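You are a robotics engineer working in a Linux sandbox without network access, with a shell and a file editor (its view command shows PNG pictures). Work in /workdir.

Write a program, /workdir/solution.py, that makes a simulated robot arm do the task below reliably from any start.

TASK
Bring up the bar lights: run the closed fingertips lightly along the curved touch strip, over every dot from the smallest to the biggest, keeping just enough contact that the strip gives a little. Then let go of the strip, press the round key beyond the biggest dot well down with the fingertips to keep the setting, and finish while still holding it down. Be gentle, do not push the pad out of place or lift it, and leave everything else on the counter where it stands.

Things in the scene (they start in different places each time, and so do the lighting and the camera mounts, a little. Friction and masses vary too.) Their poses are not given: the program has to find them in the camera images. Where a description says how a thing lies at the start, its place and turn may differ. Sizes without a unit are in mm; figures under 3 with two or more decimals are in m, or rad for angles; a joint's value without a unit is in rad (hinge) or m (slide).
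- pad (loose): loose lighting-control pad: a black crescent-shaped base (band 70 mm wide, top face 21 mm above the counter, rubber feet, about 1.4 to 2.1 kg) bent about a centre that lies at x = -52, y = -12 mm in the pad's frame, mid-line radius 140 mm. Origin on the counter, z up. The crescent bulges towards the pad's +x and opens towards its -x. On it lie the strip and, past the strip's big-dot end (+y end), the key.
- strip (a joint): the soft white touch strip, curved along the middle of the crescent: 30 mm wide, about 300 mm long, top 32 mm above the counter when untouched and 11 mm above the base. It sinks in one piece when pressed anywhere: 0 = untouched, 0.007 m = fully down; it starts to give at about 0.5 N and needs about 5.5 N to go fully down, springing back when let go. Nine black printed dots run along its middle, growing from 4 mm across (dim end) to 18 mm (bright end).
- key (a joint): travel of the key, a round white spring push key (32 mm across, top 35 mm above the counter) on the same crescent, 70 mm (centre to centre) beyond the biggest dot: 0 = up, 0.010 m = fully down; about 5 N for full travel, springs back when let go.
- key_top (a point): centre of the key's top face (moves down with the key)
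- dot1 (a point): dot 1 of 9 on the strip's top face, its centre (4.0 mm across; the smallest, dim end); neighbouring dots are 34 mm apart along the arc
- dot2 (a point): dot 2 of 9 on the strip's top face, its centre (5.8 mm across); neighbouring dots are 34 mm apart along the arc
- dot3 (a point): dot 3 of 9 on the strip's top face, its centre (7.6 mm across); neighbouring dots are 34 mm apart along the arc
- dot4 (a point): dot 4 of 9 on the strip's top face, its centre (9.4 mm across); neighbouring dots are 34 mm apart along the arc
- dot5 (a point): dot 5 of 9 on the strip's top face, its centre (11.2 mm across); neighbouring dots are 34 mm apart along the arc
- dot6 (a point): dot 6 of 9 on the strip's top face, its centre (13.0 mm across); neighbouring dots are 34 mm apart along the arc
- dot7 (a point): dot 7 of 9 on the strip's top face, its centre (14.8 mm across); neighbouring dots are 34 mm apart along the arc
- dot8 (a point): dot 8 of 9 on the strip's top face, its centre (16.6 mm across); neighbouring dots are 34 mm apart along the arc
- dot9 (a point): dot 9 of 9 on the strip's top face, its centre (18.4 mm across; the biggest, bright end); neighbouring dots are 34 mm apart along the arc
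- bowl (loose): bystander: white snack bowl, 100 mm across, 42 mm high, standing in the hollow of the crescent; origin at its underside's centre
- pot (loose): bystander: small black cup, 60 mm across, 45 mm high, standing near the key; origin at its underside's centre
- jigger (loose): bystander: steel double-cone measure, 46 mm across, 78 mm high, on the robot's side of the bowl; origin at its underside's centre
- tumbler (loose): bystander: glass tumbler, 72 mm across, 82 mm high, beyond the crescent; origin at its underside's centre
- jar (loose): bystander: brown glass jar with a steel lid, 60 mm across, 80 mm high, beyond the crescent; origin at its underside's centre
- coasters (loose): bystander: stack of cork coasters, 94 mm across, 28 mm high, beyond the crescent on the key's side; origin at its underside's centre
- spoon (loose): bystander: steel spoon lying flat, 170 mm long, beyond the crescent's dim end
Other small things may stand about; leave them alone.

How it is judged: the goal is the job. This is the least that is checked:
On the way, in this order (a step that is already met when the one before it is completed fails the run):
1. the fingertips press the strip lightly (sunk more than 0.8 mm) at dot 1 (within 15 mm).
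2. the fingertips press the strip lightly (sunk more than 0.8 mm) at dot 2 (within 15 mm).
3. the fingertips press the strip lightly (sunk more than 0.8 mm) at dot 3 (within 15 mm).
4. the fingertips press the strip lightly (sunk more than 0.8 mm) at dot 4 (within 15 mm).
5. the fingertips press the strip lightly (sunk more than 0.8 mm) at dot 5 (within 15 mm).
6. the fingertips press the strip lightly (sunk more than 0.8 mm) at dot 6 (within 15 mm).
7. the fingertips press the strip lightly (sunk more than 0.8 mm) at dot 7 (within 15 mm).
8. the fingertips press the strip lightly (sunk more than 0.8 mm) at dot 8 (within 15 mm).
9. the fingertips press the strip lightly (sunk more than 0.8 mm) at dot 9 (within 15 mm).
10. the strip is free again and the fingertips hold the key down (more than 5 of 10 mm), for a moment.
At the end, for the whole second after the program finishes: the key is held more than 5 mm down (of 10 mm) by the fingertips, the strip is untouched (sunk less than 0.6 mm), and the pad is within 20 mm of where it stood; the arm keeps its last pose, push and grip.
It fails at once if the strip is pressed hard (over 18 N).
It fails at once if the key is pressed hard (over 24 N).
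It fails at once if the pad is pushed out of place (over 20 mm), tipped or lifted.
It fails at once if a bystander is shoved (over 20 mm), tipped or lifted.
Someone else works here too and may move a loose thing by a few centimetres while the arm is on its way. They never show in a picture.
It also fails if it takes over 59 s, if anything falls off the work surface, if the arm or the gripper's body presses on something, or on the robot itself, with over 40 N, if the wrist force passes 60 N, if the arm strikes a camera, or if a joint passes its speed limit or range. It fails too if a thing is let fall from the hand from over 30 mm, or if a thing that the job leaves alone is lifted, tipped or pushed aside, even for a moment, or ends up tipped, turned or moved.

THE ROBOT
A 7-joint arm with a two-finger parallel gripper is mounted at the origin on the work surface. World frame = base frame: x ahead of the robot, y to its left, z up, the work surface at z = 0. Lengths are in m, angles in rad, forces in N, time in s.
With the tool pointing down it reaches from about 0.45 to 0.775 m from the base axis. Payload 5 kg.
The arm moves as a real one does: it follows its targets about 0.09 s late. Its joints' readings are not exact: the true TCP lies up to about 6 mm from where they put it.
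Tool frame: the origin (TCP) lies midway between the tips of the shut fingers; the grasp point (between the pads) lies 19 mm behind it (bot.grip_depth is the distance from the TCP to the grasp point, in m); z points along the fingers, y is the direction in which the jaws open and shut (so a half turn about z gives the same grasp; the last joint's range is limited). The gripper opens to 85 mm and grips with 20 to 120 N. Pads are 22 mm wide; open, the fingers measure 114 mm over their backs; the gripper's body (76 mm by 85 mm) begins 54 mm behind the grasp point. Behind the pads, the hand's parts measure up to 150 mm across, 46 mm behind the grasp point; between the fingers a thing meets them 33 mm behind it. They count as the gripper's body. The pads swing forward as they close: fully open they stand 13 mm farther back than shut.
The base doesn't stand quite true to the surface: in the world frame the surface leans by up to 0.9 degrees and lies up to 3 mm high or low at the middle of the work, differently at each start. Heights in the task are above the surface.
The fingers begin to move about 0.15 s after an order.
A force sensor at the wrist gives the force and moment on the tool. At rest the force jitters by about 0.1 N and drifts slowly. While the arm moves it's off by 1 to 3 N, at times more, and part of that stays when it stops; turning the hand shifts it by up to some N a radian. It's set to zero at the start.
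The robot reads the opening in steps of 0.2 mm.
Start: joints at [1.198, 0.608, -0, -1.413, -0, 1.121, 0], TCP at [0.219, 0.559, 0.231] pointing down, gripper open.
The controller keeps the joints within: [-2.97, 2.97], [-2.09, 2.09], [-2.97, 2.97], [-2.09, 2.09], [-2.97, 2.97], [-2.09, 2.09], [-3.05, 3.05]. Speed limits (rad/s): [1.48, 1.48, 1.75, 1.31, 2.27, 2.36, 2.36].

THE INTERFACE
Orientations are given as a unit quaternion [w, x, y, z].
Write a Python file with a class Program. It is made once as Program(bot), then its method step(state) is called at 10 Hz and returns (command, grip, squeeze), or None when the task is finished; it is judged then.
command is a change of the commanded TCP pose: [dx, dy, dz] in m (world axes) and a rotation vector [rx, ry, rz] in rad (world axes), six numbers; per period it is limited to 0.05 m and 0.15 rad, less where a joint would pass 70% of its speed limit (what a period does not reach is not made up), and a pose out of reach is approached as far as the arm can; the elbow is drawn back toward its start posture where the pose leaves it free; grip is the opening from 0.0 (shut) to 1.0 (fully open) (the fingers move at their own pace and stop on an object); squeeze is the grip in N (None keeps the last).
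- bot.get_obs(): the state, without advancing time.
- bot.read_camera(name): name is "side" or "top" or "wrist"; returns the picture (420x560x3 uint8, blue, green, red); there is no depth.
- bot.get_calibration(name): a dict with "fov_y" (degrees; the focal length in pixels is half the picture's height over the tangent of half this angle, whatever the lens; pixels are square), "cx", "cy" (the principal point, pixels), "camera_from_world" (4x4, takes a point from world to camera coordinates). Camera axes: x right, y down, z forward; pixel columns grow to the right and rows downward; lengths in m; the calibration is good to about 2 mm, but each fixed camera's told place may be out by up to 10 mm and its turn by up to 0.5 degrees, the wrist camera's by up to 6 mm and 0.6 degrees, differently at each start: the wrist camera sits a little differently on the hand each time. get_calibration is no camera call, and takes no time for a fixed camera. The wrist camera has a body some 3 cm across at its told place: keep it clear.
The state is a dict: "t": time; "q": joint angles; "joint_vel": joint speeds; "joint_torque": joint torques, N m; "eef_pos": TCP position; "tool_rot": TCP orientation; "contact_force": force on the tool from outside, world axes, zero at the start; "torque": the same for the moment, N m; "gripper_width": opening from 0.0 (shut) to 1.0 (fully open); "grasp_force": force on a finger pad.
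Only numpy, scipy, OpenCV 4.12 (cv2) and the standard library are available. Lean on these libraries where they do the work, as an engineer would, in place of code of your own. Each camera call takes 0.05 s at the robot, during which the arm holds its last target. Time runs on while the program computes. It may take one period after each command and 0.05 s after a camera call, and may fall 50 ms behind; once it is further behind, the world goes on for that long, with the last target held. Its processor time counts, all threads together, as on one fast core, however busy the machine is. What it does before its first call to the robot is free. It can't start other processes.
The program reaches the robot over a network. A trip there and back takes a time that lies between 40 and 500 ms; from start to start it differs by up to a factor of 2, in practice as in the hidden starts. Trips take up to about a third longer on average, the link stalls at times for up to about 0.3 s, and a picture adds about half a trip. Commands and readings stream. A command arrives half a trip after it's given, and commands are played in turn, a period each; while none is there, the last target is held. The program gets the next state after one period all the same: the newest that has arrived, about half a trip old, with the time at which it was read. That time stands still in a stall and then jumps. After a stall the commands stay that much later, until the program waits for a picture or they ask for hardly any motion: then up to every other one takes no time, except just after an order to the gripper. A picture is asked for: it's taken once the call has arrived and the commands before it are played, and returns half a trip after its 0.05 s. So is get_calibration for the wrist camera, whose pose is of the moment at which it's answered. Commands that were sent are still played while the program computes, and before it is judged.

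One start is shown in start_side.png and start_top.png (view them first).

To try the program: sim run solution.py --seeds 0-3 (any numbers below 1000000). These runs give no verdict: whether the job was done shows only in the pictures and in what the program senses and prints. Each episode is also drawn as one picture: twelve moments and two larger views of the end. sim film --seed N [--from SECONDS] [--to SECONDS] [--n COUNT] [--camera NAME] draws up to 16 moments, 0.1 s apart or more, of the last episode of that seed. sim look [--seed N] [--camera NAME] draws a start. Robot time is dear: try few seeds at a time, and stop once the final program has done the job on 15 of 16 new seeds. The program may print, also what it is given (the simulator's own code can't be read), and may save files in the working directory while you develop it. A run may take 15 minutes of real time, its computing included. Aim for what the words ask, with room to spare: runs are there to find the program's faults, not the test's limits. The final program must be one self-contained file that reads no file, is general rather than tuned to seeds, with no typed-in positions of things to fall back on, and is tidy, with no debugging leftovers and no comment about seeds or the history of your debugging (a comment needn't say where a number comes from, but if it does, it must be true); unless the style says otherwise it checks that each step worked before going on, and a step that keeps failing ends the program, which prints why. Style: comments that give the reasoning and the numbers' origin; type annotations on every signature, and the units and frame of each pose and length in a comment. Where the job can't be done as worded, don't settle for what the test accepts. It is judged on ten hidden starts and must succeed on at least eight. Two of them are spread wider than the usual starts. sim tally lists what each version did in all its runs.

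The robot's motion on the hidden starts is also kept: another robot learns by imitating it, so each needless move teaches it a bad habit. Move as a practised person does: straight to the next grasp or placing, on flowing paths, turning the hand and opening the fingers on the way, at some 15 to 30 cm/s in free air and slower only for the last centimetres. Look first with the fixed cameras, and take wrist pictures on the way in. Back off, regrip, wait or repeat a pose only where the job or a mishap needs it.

View /workdir/start_side.png

View /workdir/start_top.png

```bash
cd /workdir; ls -la; sim --help; sim run --help; sim look --help; sim film --help; nproc; python3 -V
```

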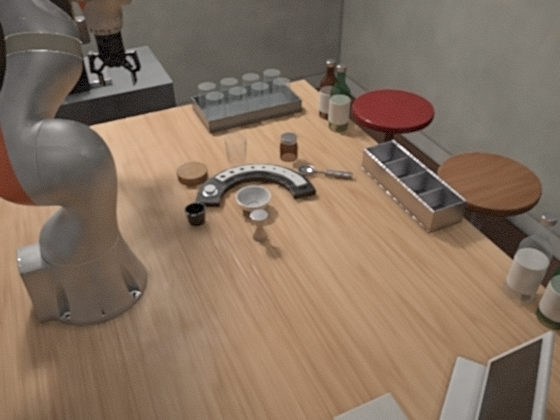

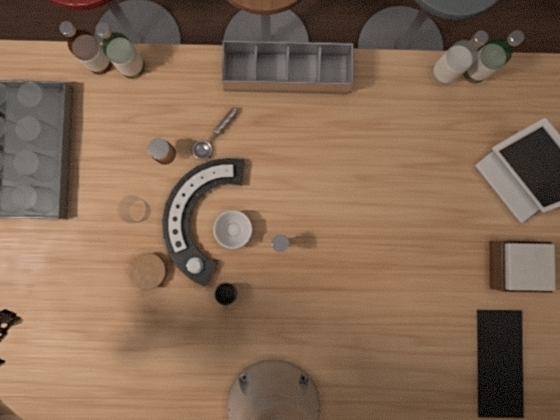

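```text
total 656
drwxr-xr-x  3 agent agent   4096 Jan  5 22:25 .
drwxr-xr-x 23 root  root    4096 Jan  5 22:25 ..
drwxr-xr-x  2 agent agent   4096 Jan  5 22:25 pics
-rw-r--r--  1 agent agent 324138 Jan  1  1970 start_side.png
-rw-r--r--  1 agent agent 331749 Jan  1  1970 start_top.png
usage: sim [-h] {run,look,film,tally} ...

positional arguments:
  {run,look,film,tally}

options:
  -h, --help            show this help message and exit
usage: sim run [-h] [--seeds SEEDS] [--film] program

positional arguments:
  program

options:
  -h, --help     show this help message and exit
  --seeds SEEDS
  --film
usage: sim look [-h] [--seed SEED] [--camera CAMERA]

options:
  -h, --help       show this help message and exit
  --seed SEED
  --camera CAMERA
usage: sim film [-h] [--seed SEED] [--from START] [--to STOP] [--n N]
                [--camera CAMERA]

options:
  -h, --help       show this help message and exit
  --seed SEED
  --from START
  --to STOP
  --n N
  --camera CAMERA
4
Python 3.13.15
```

```bash
cd /workdir; mkdir -p d; cat > probe.py <<'E'
import numpy as np, cv2, pickle, time, os
class Program:
    def __init__(s, bot):
        s.bot=bot
    def step(s, st):
        b=s.bot; o={}
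        for n in ("top","side","wrist"):
            o[n]=(b.read_camera(n), b.get_calibration(n))
            print(n, b.get_obs()['t'])
        o['st']=st
        np.set_printoptions(precision=4,suppress=True)
        for n in ("top","side","wrist"):
            c=o[n][1]; print(n,{k:v for k,v in c.items() if k!='camera_from_world'}); print(np.linalg.inv(c['camera_from_world']))
        print(st)
        f='d/p_%d.pkl'%(time.time()*1000)
        print(f)
        pickle.dump(o,open(f,'wb'))
        return None
E
sim run probe.py --seeds 0-5; ls d pics
```

```text
seed 0: ran (1.76 s)
  peaks (forces smoothed over 0.04 s; joint_speed as a share of its limit): {'wrist_N': 0.02, 'joint_speed': 0.0}
  printed:
    top 0.1083
    side 0.2417
    wrist 0.4333
    top {'fov_y': 49.94142312981279, 'cx': 276.1820894142828, 'cy': 209.37089493642165}
    [[-0.0102 -0.9977  0.0673  0.4366]
     [-0.9999  0.0106  0.0058 -0.0061]
     [-0.0065 -0.0673 -0.9977  1.1952]
     [ 0.      0.      0.      1.    ]]
    side {'fov_y': 43.97963673930738, 'cx': 274.17686558222573, 'cy': 212.5279738181881}
    [[ 0.9128 -0.2546  0.3193  0.0732]
     [-0.4084 -0.5679  0.7146 -0.9754]
     [-0.0006 -0.7827 -0.6224  0.9041]
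     [ 0.      0.      0.      1.    ]]
    wrist {'fov_y': 61.714387064458286, 'cx': 277.1454113670632, 'cy': 201.73615960660385}
    [[ 0.9316 -0.3497 -0.0991  0.2613]
     [-0.3635 -0.8959 -0.2556  0.6186]
     [ 0.0006  0.2741 -0.9617  0.3741]
     [ 0.      0.      0.      1.    ]]
    {'t': 0.0, 'q': array([ 1.198 ,  0.6078,  0.    , -1.4132, -0.    ,  1.1206,  0.    ]), 'joint_vel': array([-0.0031, -0.0012, -0.0029,  0.0002,  0.0017,  0.0052,  0.0005]), 'joint_torque': array([ -0.2127, -58.7749,  -0.6072,  23.7366,  -0.6497,   0.025 ,
             0.0063]), 'eef_pos': array([0.2185, 0.5588, 0.2313]), 'tool_rot': array([-0.    ,  0.8259,  0.5638, -0.    ]), 'contact_force': array([0., 0., 0.]), 'torque': array([-0.0045, -0.0029, -0.0067]), 'grasp_force': 0.0, 'gripper_width': 1.0009953161592504}
    d/p_1799188118740.pkl
seed 1: ran (1.77 s)
  peaks (forces smoothed over 0.04 s; joint_speed as a share of its limit): {'wrist_N': 0.03, 'joint_speed': 0.0}
  printed:
    top 0.1083
    side 0.2417
    wrist 0.4417
    top {'fov_y': 49.94142312981279, 'cx': 276.1820894142828, 'cy': 209.37089493642165}
    [[-0.0204 -0.9977  0.0645  0.428 ]
     [-0.9998  0.0205  0.0013  0.0166]
     [-0.0026 -0.0644 -0.9979  1.212 ]
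     [ 0.      0.      0.      1.    ]]
    side {'fov_y': 43.97963673930738, 'cx': 274.17686558222573, 'cy': 212.5279738181881}
    [[ 0.9021 -0.2997  0.3106  0.0838]
     [-0.4303 -0.5693  0.7005 -0.9528]
     [-0.0331 -0.7655 -0.6425  0.9314]
     [ 0.      0.      0.      1.    ]]
    wrist {'fov_y': 61.714387064458286, 'cx': 277.1454113670632, 'cy': 201.73615960660385}
    [[ 0.9316 -0.3497 -0.0991  0.2613]
     [-0.3635 -0.8959 -0.2556  0.6186]
     [ 0.0006  0.2741 -0.9617  0.3741]
     [ 0.      0.      0.      1.    ]]
    {'t': 0.0, 'q': array([ 1.198 ,  0.6078,  0.    , -1.4132,  0.    ,  1.1206, -0.    ]), 'joint_vel': array([-0.0028, -0.0001,  0.0036,  0.0026,  0.002 ,  0.0024,  0.0014]), 'joint_torque': array([ -0.6825, -58.3178,  -0.8181,  23.9305,  -0.6675,  -0.0084,
             0.0063]), 'eef_pos': array([0.2185, 0.5588, 0.2313]), 'tool_rot': array([ 0.    ,  0.8259,  0.5638, -0.    ]), 'contact_force': array([0., 0., 0.]), 'torque': array([ 0.0066, -0.0152,  0.0045]), 'grasp_force': 0.0, 'gripper_width': 1.0009953161592504}
    d/p_1799188118775.pkl
seed 2: ran (1.83 s)
  peaks (forces smoothed over 0.04 s; joint_speed as a share of its limit): {'wrist_N': 0.03, 'joint_speed': 0.0}
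  printed:
    top 0.2083
    side 0.3333
    wrist 0.5083
    top {'fov_y': 49.94142312981279, 'cx': 276.1820894142828, 'cy': 209.37089493642165}
    [[ 0.0115 -0.997   0.0768  0.4245]
     [-0.9998 -0.0125 -0.0135  0.0175]
     [ 0.0144 -0.0766 -0.997   1.2218]
     [ 0.      0.      0.      1.    ]]
    side {'fov_y': 43.97963673930738, 'cx': 274.17686558222573, 'cy': 212.5279738181881}
    [[ 0.9035 -0.2678  0.3347  0.0679]
     [-0.4285 -0.5798  0.6929 -0.9578]
     [ 0.0085 -0.7695 -0.6386  0.9366]
     [ 0.      0.      0.      1.    ]]
    wrist {'fov_y': 61.714387064458286, 'cx': 277.1454113670632, 'cy': 201.73615960660385}
    [[ 0.9316 -0.3497 -0.0991  0.2613]
     [-0.3635 -0.8959 -0.2556  0.6186]
     [ 0.0006  0.2741 -0.9617  0.3741]
     [ 0.      0.      0.      1.    ]]
    {'t': 0.0, 'q': array([ 1.198 ,  0.6078,  0.    , -1.4132, -0.    ,  1.1206,  0.    ]), 'joint_vel': array([ 0.0021,  0.0011,  0.0018, -0.0023,  0.0017,  0.0012,  0.0004]), 'joint_torque': array([ -0.0974, -58.8755,  -0.5616,  23.6933,  -0.6419,   0.0337,
            -0.0011]), 'eef_pos': array([0.2185, 0.5588, 0.2313]), 'tool_rot': array([ 0.    ,  0.8259,  0.5638, -0.    ]), 'contact_force': array([0., 0., 0.]), 'torque': array([ 0.0017,  0.0087, -0.0047]), 'grasp_force': 0.0, 'gripper_width': 1.0009953161592504}
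    d/p_1799188118740.pkl
seed 3: ran (1.77 s)
  peaks (forces smoothed over 0.04 s; joint_speed as a share of its limit): {'wrist_N': 0.03, 'joint_speed': 0.0}
  printed:
    top 0.1083
    side 0.2417
    wrist 0.45
    top {'fov_y': 49.94142312981279, 'cx': 276.1820894142828, 'cy': 209.37089493642165}
    [[ 0.0237 -0.998   0.0578  0.4232]
     [-0.9997 -0.023   0.0121  0.0092]
     [-0.0108 -0.0581 -0.9983  1.2169]
     [ 0.      0.      0.      1.    ]]
    side {'fov_y': 43.97963673930738, 'cx': 274.17686558222573, 'cy': 212.5279738181881}
    [[ 0.9052 -0.249   0.3444  0.0389]
     [-0.4243 -0.5751  0.6995 -0.9441]
     [ 0.0239 -0.7793 -0.6262  0.8988]
     [ 0.      0.      0.      1.    ]]
    wrist {'fov_y': 61.714387064458286, 'cx': 277.1454113670632, 'cy': 201.73615960660385}
    [[ 0.9316 -0.3497 -0.0991  0.2613]
     [-0.3635 -0.8959 -0.2556  0.6186]
     [ 0.0006  0.2741 -0.9617  0.3741]
     [ 0.      0.      0.      1.    ]]
    {'t': 0.0, 'q': array([ 1.198 ,  0.6078, -0.    , -1.4132,  0.    ,  1.1206,  0.    ]), 'joint_vel': array([ 0.0004,  0.002 , -0.0009, -0.0017, -0.    , -0.0021, -0.0001]), 'joint_torque': array([  0.7067, -58.826 ,  -0.1779,  23.7031,  -0.6084,   0.0343,
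             0.0076]), 'eef_pos': array([0.2185, 0.5588, 0.2313]), 'tool_rot': array([ 0.    ,  0.8259,  0.5638, -0.    ]), 'contact_force': array([0., 0., 0.]), 'torque': array([-0.0044, -0.0061, -0.0094]), 'grasp_force': 0.0, 'gripper_width': 1.0009953161592504}
    d/p_1799188118703.pkl
seed 4: ran (1.9 s)
  peaks (forces smoothed over 0.04 s; joint_speed as a share of its limit): {'wrist_N': 0.03, 'joint_speed': 0.0}
  printed:
    top 0.125
    side 0.3
    wrist 0.5667
    top {'fov_y': 49.94142312981279, 'cx': 276.1820894142828, 'cy': 209.37089493642165}
    [[ 0.0105 -0.9972  0.0737  0.427 ]
     [-0.9998 -0.0094  0.016   0.0059]
     [-0.0153 -0.0738 -0.9972  1.2142]
     [ 0.      0.      0.      1.    ]]
    side {'fov_y': 43.97963673930738, 'cx': 274.17686558222573, 'cy': 212.5279738181881}
    [[ 0.9261 -0.2507  0.282   0.0957]
     [-0.3772 -0.5944  0.7102 -0.9807]
     [-0.0104 -0.7641 -0.645   0.9492]
     [ 0.      0.      0.      1.    ]]
    wrist {'fov_y': 61.714387064458286, 'cx': 277.1454113670632, 'cy': 201.73615960660385}
    [[ 0.9316 -0.3497 -0.0991  0.2613]
     [-0.3635 -0.8959 -0.2556  0.6186]
     [ 0.0006  0.2741 -0.9617  0.3741]
     [ 0.      0.      0.      1.    ]]
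    {'t': 0.0, 'q': array([ 1.198 ,  0.6078,  0.    , -1.4132,  0.    ,  1.1206, -0.    ]), 'joint_vel': array([-0.0009, -0.0013, -0.0017,  0.0007,  0.0013, -0.0012,  0.0001]), 'joint_torque': array([ -0.4474, -58.3199,  -0.7158,  23.9318,  -0.6652,  -0.0028,
            -0.0028]), 'eef_pos': array([0.2185, 0.5588, 0.2313]), 'tool_rot': array([ 0.    ,  0.8259,  0.5638, -0.    ]), 'contact_force': array([0., 0., 0.]), 'torque': array([ 0.0174, -0.0125,  0.0187]), 'grasp_force': 0.0, 'gripper_width': 1.0009953161592504}
    d/p_1799188121707.pkl
seed 5: ran (1.86 s)
  peaks (forces smoothed over 0.04 s; joint_speed as a share of its limit): {'wrist_N': 0.03, 'joint_speed': 0.0}
  printed:
    top 0.0917
    side 0.375
    wrist 0.5417
    top {'fov_y': 49.94142312981279, 'cx': 276.1820894142828, 'cy': 209.37089493642165}
    [[-0.0188 -0.9979  0.0624  0.4271]
     [-0.9998  0.0185 -0.0057  0.0101]
     [ 0.0046 -0.0625 -0.998   1.1995]
     [ 0.      0.      0.      1.    ]]
    side {'fov_y': 43.97963673930738, 'cx': 274.17686558222573, 'cy': 212.5279738181881}
    [[ 0.9005 -0.2864  0.3273  0.0526]
     [-0.434  -0.5454  0.7171 -0.9684]
     [-0.0269 -0.7878 -0.6154  0.9184]
     [ 0.      0.      0.      1.    ]]
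    wrist {'fov_y': 61.714387064458286, 'cx': 277.1454113670632, 'cy': 201.73615960660385}
    [[ 0.9316 -0.3497 -0.0991  0.2613]
     [-0.3635 -0.8959 -0.2556  0.6186]
     [ 0.0006  0.2741 -0.9617  0.3741]
     [ 0.      0.      0.      1.    ]]
    {'t': 0.0, 'q': array([ 1.198 ,  0.6078,  0.    , -1.4132,  0.    ,  1.1206, -0.    ]), 'joint_vel': array([-0.0017, -0.0033,  0.0012, -0.0005,  0.0015, -0.0039, -0.0019]), 'joint_torque': array([ -0.304 , -58.9249,  -0.6556,  23.6653,  -0.655 ,   0.0354,
             0.009 ]), 'eef_pos': array([0.2185, 0.5588, 0.2313]), 'tool_rot': array([ 0.    ,  0.8259,  0.5638, -0.    ]), 'contact_force': array([0., 0., 0.]), 'torque': array([-0.0015,  0.0039,  0.0063]), 'grasp_force': 0.0, 'gripper_width': 1.0009953161592504}
    d/p_1799188121592.pkl
6 run
d:
p_1799188118703.pkl
p_1799188118740.pkl
p_1799188118775.pkl
p_1799188121592.pkl
p_1799188121707.pkl

pics:
```

```bash
cd /workdir; cat > v.py <<'E'
import pickle,glob,cv2,numpy as np
rows=[]
for f in sorted(glob.glob('d/p_*.pkl')):
    o=pickle.load(open(f,'rb'))
    rows.append(np.hstack([o[n][0] for n in ('top','side','wrist')]))
cv2.imwrite('d/a.png',np.vstack(rows[:3])); cv2.imwrite('d/b.png',np.vstack(rows[3:]))
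cv2.imwrite('d/c.png',np.hstack([cv2.resize(r[110:330,110:290],None,fx=3,fy=3,interpolation=cv2.INTER_CUBIC) for r in rows[:3]]))
E
python3 v.py; ls . pics
```

View /workdir/d/a.png

View /workdir/d/b.png

View /workdir/d/c.png

```text
.:
d
pics
probe.py
start_side.png
start_top.png
v.py

pics:
```

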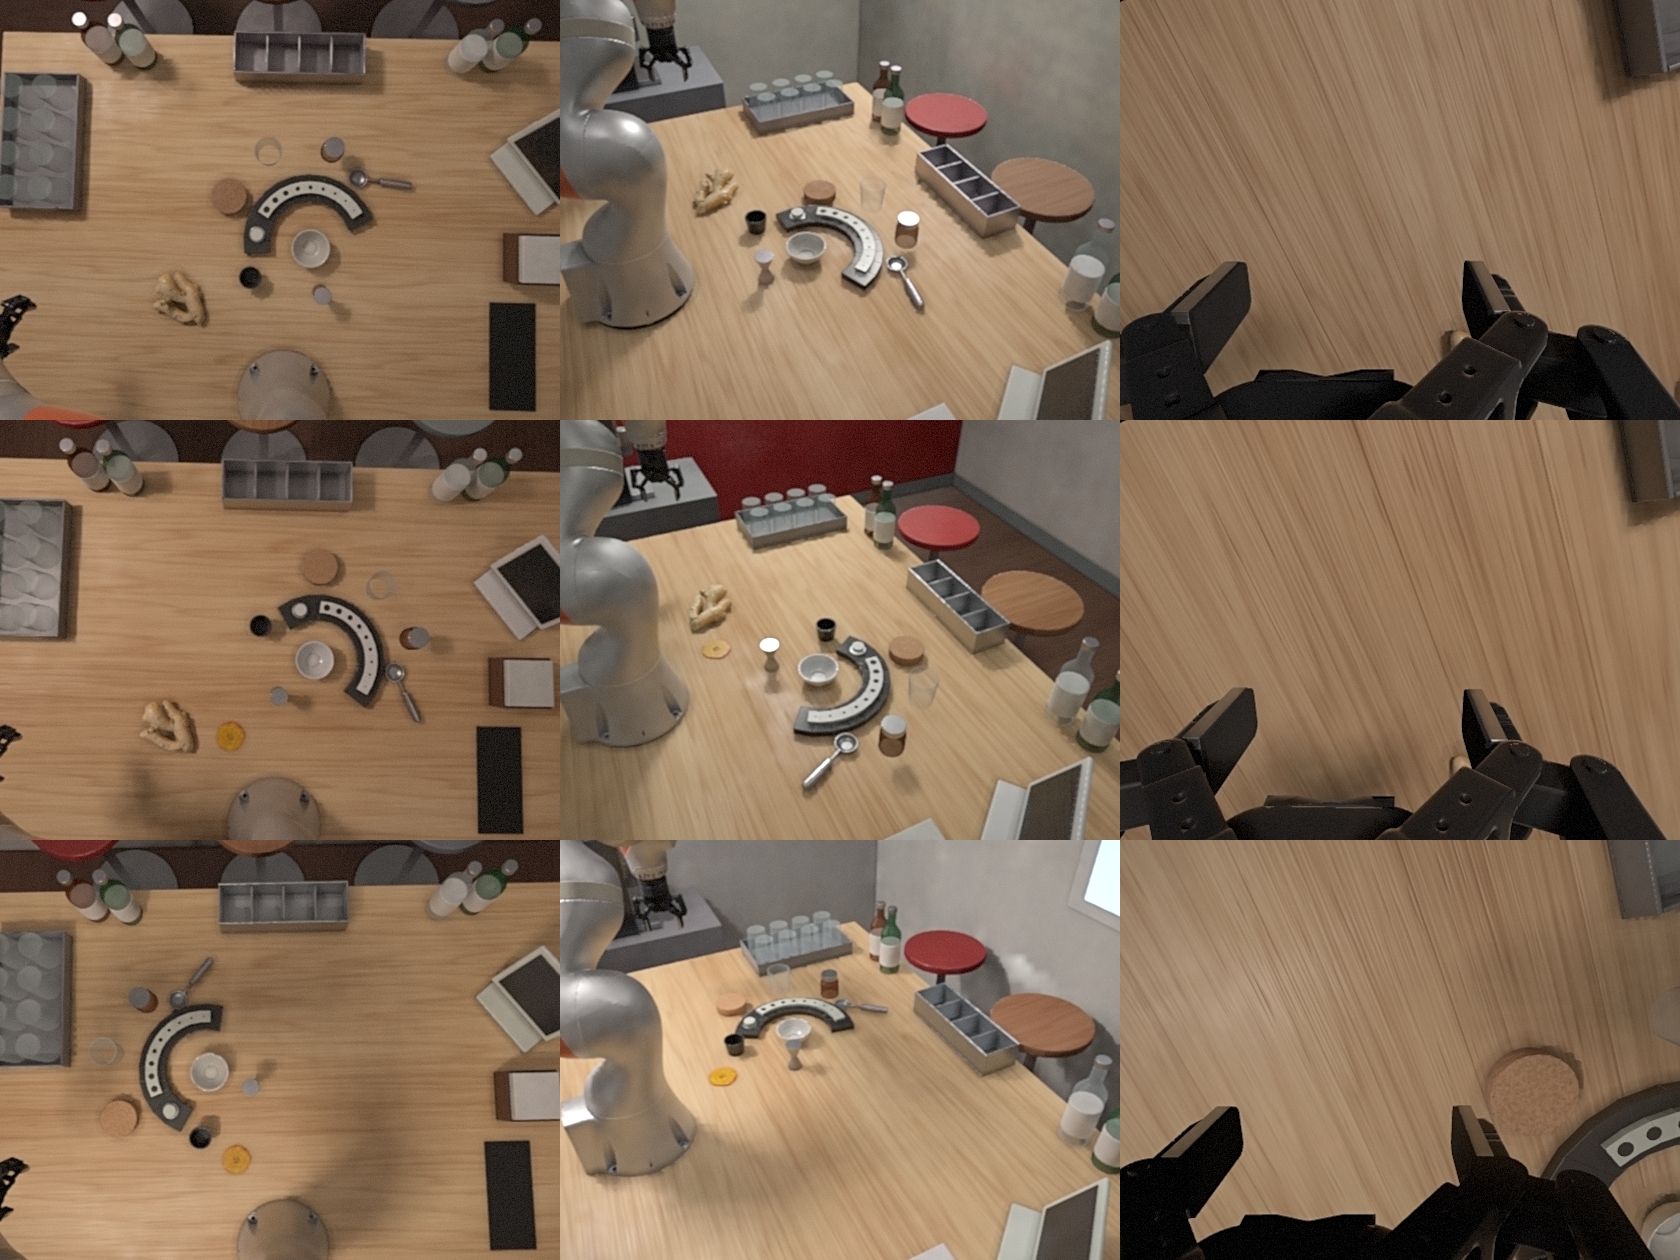

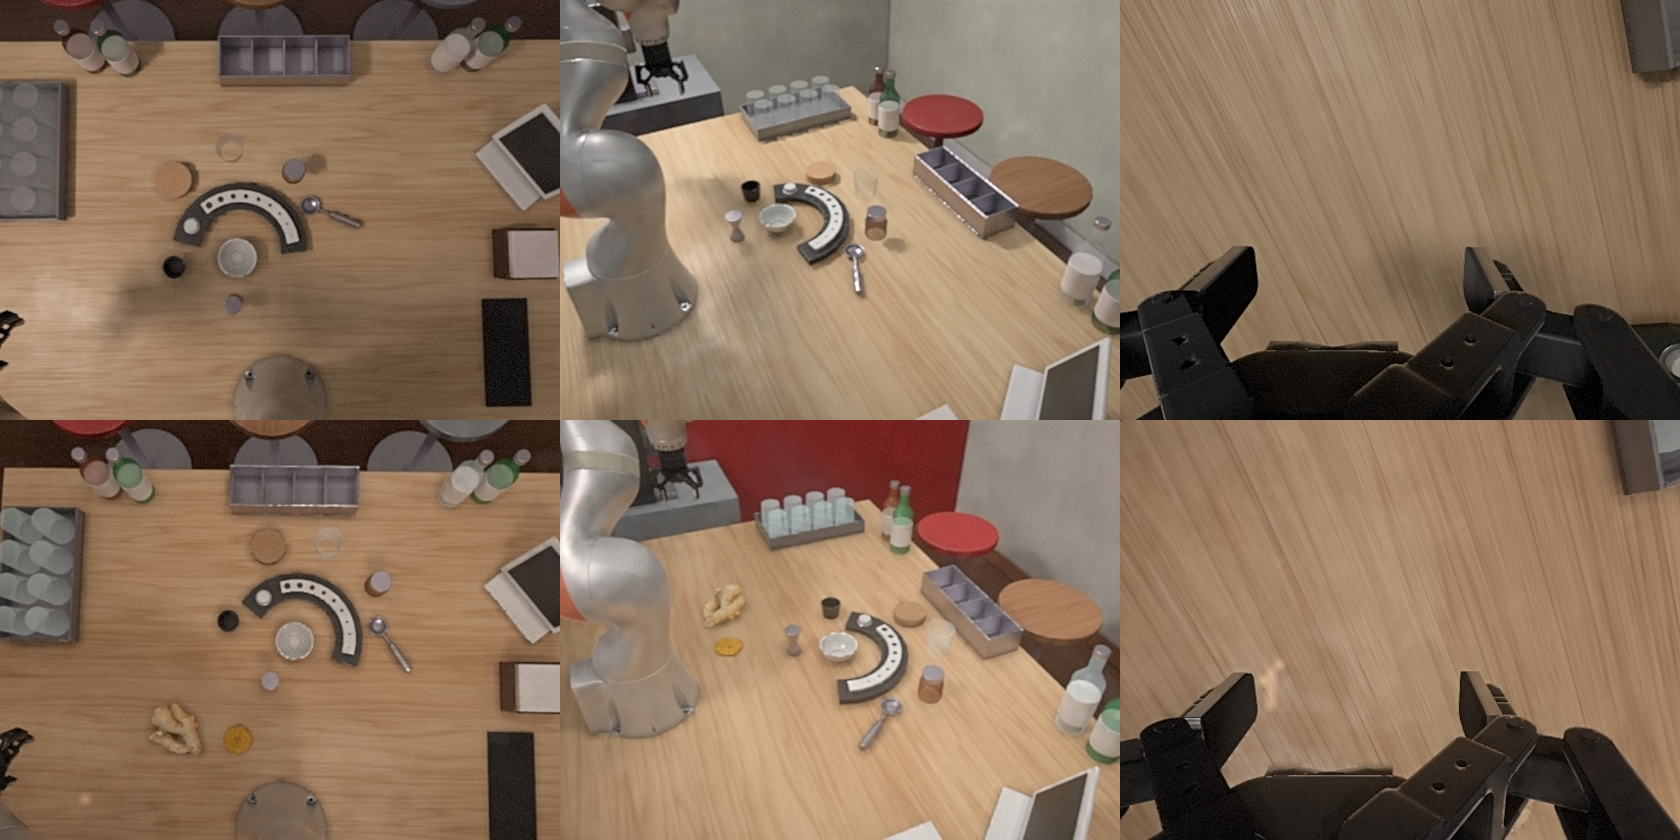

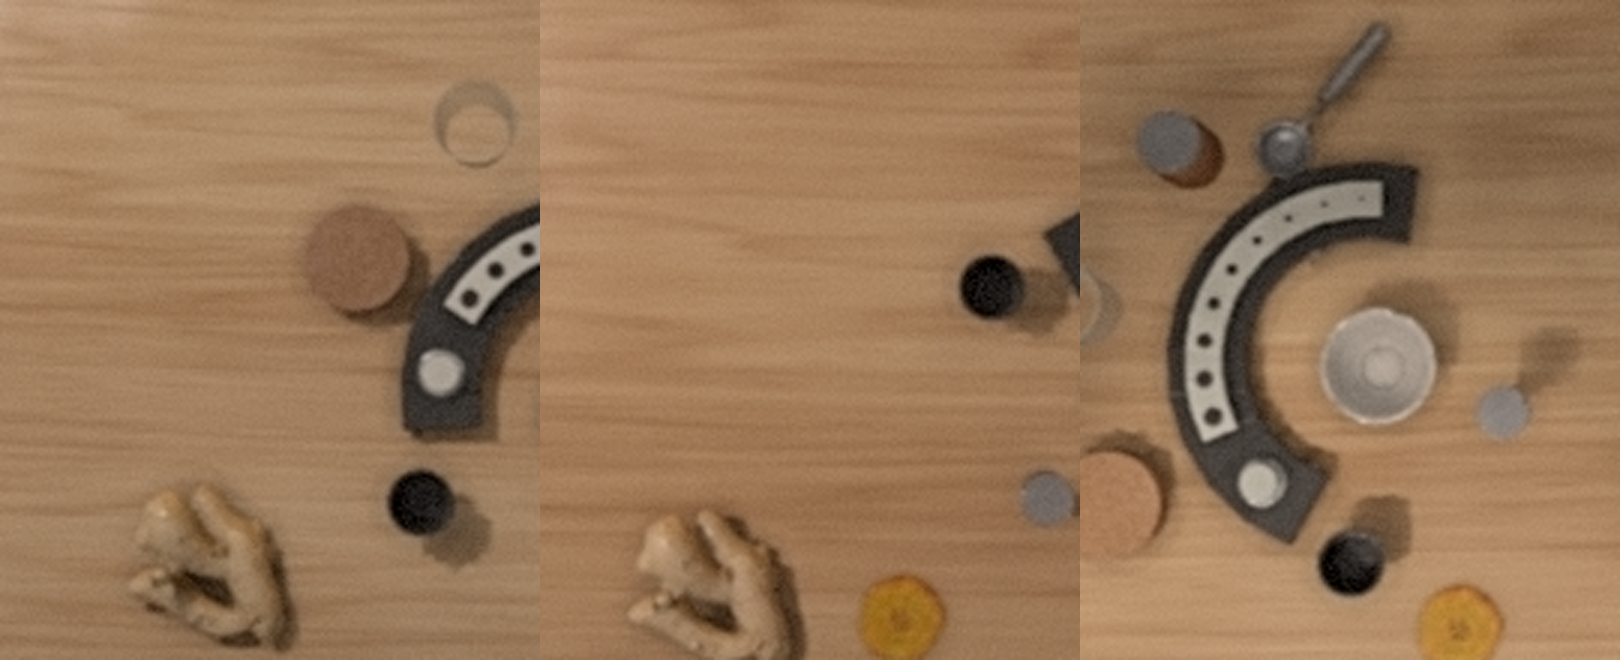

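```bash
cd /workdir; cat > lib0.py <<'E'
import numpy as np, cv2
from scipy.spatial.transform import Rotation as Rot
from scipy.optimize import minimize
R=0.14; DA=0.034/R; DOT_A=(np.arange(9)-4)*DA; KEY_A=DOT_A[-1]+0.07/R; DOT_D=0.004+0.0018*np.arange(9)
def proj(c,P):
    T=np.array(c['camera_from_world']); f=210/np.tan(np.radians(c['fov_y'])/2)
    p=P@T[:3,:3].T+T[:3,3]
    return p[...,:2]/p[...,2:]*f+[c['cx'],c['cy']]
def pattern(x,y,yaw):
    r=np.hypot(x,y)-R; a=(np.arctan2(y,x)-yaw+np.pi)%(2*np.pi)-np.pi
    white=(abs(r)<0.015)&(abs(a)<0.15/R)|(np.hypot(x-R*np.cos(yaw+KEY_A),y-R*np.sin(yaw+KEY_A))<0.016)
    base=(abs(r)<0.031)&(a>-0.17/R)&(a<KEY_A+0.03/R)&~white
    return (white/white.sum()-base/base.sum()).astype(np.float32)
def find(img,c):
    s=0.004
    X,Y=np.meshgrid(np.arange(0.05,1.0,s),np.arange(-0.6,0.6,s),indexing='ij')
    uv=proj(c,np.dstack([X,Y,X*0+0.032])).astype(np.float32)
    g=np.log(cv2.remap(cv2.GaussianBlur(img.min(2),(0,0),0.7),uv,None,cv2.INTER_LINEAR,borderMode=cv2.BORDER_REPLICATE).astype(np.float32)+30)
    n=44; x,y=np.mgrid[-n:n+1,-n:n+1]*s
    out=[]
    for yaw in np.radians(np.arange(-180,180,4)):
        m=cv2.matchTemplate(g,pattern(x,y,yaw),cv2.TM_CCORR)
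        _,v,_,(j,i)=cv2.minMaxLoc(m)
        out.append((v,X[i+n,j+n],Y[i+n,j+n],yaw))
    return max(out)
if __name__=='__main__':
    import glob,pickle,time
    for f in sorted(glob.glob('d/p_*.pkl')):
        o=pickle.load(open(f,'rb'))
        for n in ('top','side'):
            t=time.process_time(); v,x,y,a=find(*o[n]); 
            A=np.r_[DOT_A,KEY_A]+a
            print(n,np.round([v,x,y,np.degrees(a),time.process_time()-t],3),np.hypot(x+R*np.cos(A),y+R*np.sin(A)).round(2))
E
python3 lib0.py
sed '/^if __name__/,$d' lib0.py > probe2.py; cat >> probe2.py <<'E'
import pickle
class Program:
    def __init__(s,bot):
        s.bot=bot; s.g=None; s.log=[]; s.pics=[]; s.tag=''
    def step(s,st):
        s.st=st
        if s.g is None: s.g=s.run()
        c=next(s.g,None)
        if c is None:
            pickle.dump((s.log,s.pics,s.pad),open('d/q_%d.pkl'%(abs(s.pad[1]*1000)),'wb')); return None
        s.log.append((s.tag,st,s.p.copy()))
        return c,0.0,40
    def to(s,p,yaw):
        c=np.r_[p-s.p,0,0,yaw-s.yaw]; s.p=np.array(p); s.yaw=yaw; return c
    def move(s,p,yaw,v=0.2):
        pol=lambda p,y:np.array([np.hypot(p[0],p[1]),np.arctan2(p[1],p[0]),p[2],y])
        a,b=pol(s.p,s.yaw),pol(p,yaw); n=int(max(np.linalg.norm(p-s.p)/v,abs(yaw-s.yaw)/0.7,0.6)*10)+1
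        for k in range(1,n+1):
            u=k/n; q=a+(b-a)*(3*u*u-2*u**3)
            yield s.to(np.array([q[0]*np.cos(q[1]),q[0]*np.sin(q[1]),q[2]]),q[3])
    def wait(s,n):
        for _ in range(n): yield np.zeros(6)
    def pic(s,n='wrist'):
        s.pics.append((s.tag,n,s.bot.read_camera(n),s.bot.get_calibration(n),s.bot.get_obs())); return s.pics[-1][2:4]
    def run(s):
        s.p=np.array(s.st['eef_pos']); M=Rot.from_quat(s.st['tool_rot'],scalar_first=True).as_matrix(); s.yaw=np.arctan2(M[1,0],M[0,0])
        v,x,y,a=find(*s.pic('top')); s.pad=(x,y,a); print(s.pad); s.pic()
        P=lambda ang,z,r=R:np.array([x+r*np.cos(a+ang),y+r*np.sin(a+ang),z])
        for i,(p,dy) in enumerate([(P(1.0,0.15,0.1),0),(P(0,0.13,0.06),0.6),(P(0,0.2,0.04),-0.5),(P(0,0.14,0.05),0),(P(DOT_A[0],0.065),0)]):
            s.tag='m%d'%i; yield from s.move(p,a+dy); s.pic(); yield from s.wait(4); s.pic()
        s.tag='air'
        for A0,A1,n in ((DOT_A[0],DOT_A[-1],60),(DOT_A[-1],DOT_A[0],30)):
            w=np.minimum(np.minimum(np.arange(n)+.5,n-np.arange(n)-.5)/4,1)
            for u in np.cumsum(w)/w.sum(): yield s.to(P(A0+(A1-A0)*u,0.065),a)
            yield from s.wait(8); s.pic()
        s.tag='down'; f0=s.st['contact_force'][2]
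        while s.p[2]>0.02 and s.st['contact_force'][2]-f0<3.5:
            yield s.to(s.p-[0,0,0.001],a)
        yield from s.wait(8); s.pic()
E
sim run probe2.py --seeds 0-2
```

```text
top [ 0.763  0.414 -0.064  0.     0.069] [0.52 0.54 0.55 0.56 0.56 0.55 0.54 0.52 0.5  0.43]
side [ 0.396  0.41  -0.068  0.     0.066] [0.52 0.54 0.55 0.56 0.55 0.55 0.53 0.52 0.49 0.43]
top [ 7.92e-01  4.38e-01 -1.08e-01 -6.40e+01  6.30e-02] [0.43 0.47 0.5  0.53 0.55 0.57 0.58 0.59 0.59 0.57]
side [ 5.30e-01  4.42e-01 -1.04e-01 -6.40e+01  6.30e-02] [0.44 0.47 0.5  0.53 0.55 0.57 0.59 0.59 0.59 0.58]
top [ 0.67   0.458  0.208 56.     0.064] [0.63 0.64 0.64 0.64 0.63 0.61 0.59 0.56 0.53 0.46]
side [ 0.467  0.458  0.176 52.     0.065] [0.62 0.63 0.63 0.63 0.61 0.6  0.58 0.55 0.52 0.45]
top [  0.76    0.398   0.1   -20.      0.062] [0.43 0.46 0.49 0.51 0.53 0.54 0.55 0.55 0.54 0.51]
side [  0.574   0.394   0.104 -20.      0.062] [0.43 0.46 0.49 0.51 0.53 0.54 0.55 0.55 0.54 0.51]
top [ 7.21e-01  4.94e-01 -2.80e-02 -4.40e+01  6.10e-02] [0.5  0.53 0.56 0.59 0.61 0.62 0.63 0.63 0.63 0.6 ]
side [ 5.65e-01  4.90e-01 -3.60e-02 -4.40e+01  6.10e-02] [0.5  0.53 0.56 0.59 0.61 0.62 0.63 0.63 0.63 0.6 ]
seed 0: ran (29.62 s, 0.08 s of it while the program computed)
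  peaks (forces smoothed over 0.04 s; joint_speed as a share of its limit): {'wrist_N': 13.83, 'joint_speed': 0.44}
  printed:
    (np.float64(0.4940000000000004), np.float64(-0.12799999999999956), np.float64(-0.767944870877505))
seed 1: ran (27.33 s, 0.08 s of it while the program computed)
  peaks (forces smoothed over 0.04 s; joint_speed as a share of its limit): {'wrist_N': 5.25, 'joint_speed': 0.46}
  printed:
    (np.float64(0.45800000000000035), np.float64(0.20800000000000074), np.float64(0.9773843811168246))
seed 2: ran (29.79 s, 0.08 s of it while the program computed)
  peaks (forces smoothed over 0.04 s; joint_speed as a share of its limit): {'wrist_N': 7.8, 'joint_speed': 0.43}
  printed:
    (np.float64(0.43800000000000033), np.float64(-0.10799999999999954), np.float64(-1.117010721276371))
seed 0 drawn, picture: /workdir/pics/film_9_0.png
seed 1 drawn, picture: /workdir/pics/film_9_1.png
seed 2 drawn, picture: /workdir/pics/film_9_2.png
3 run
```

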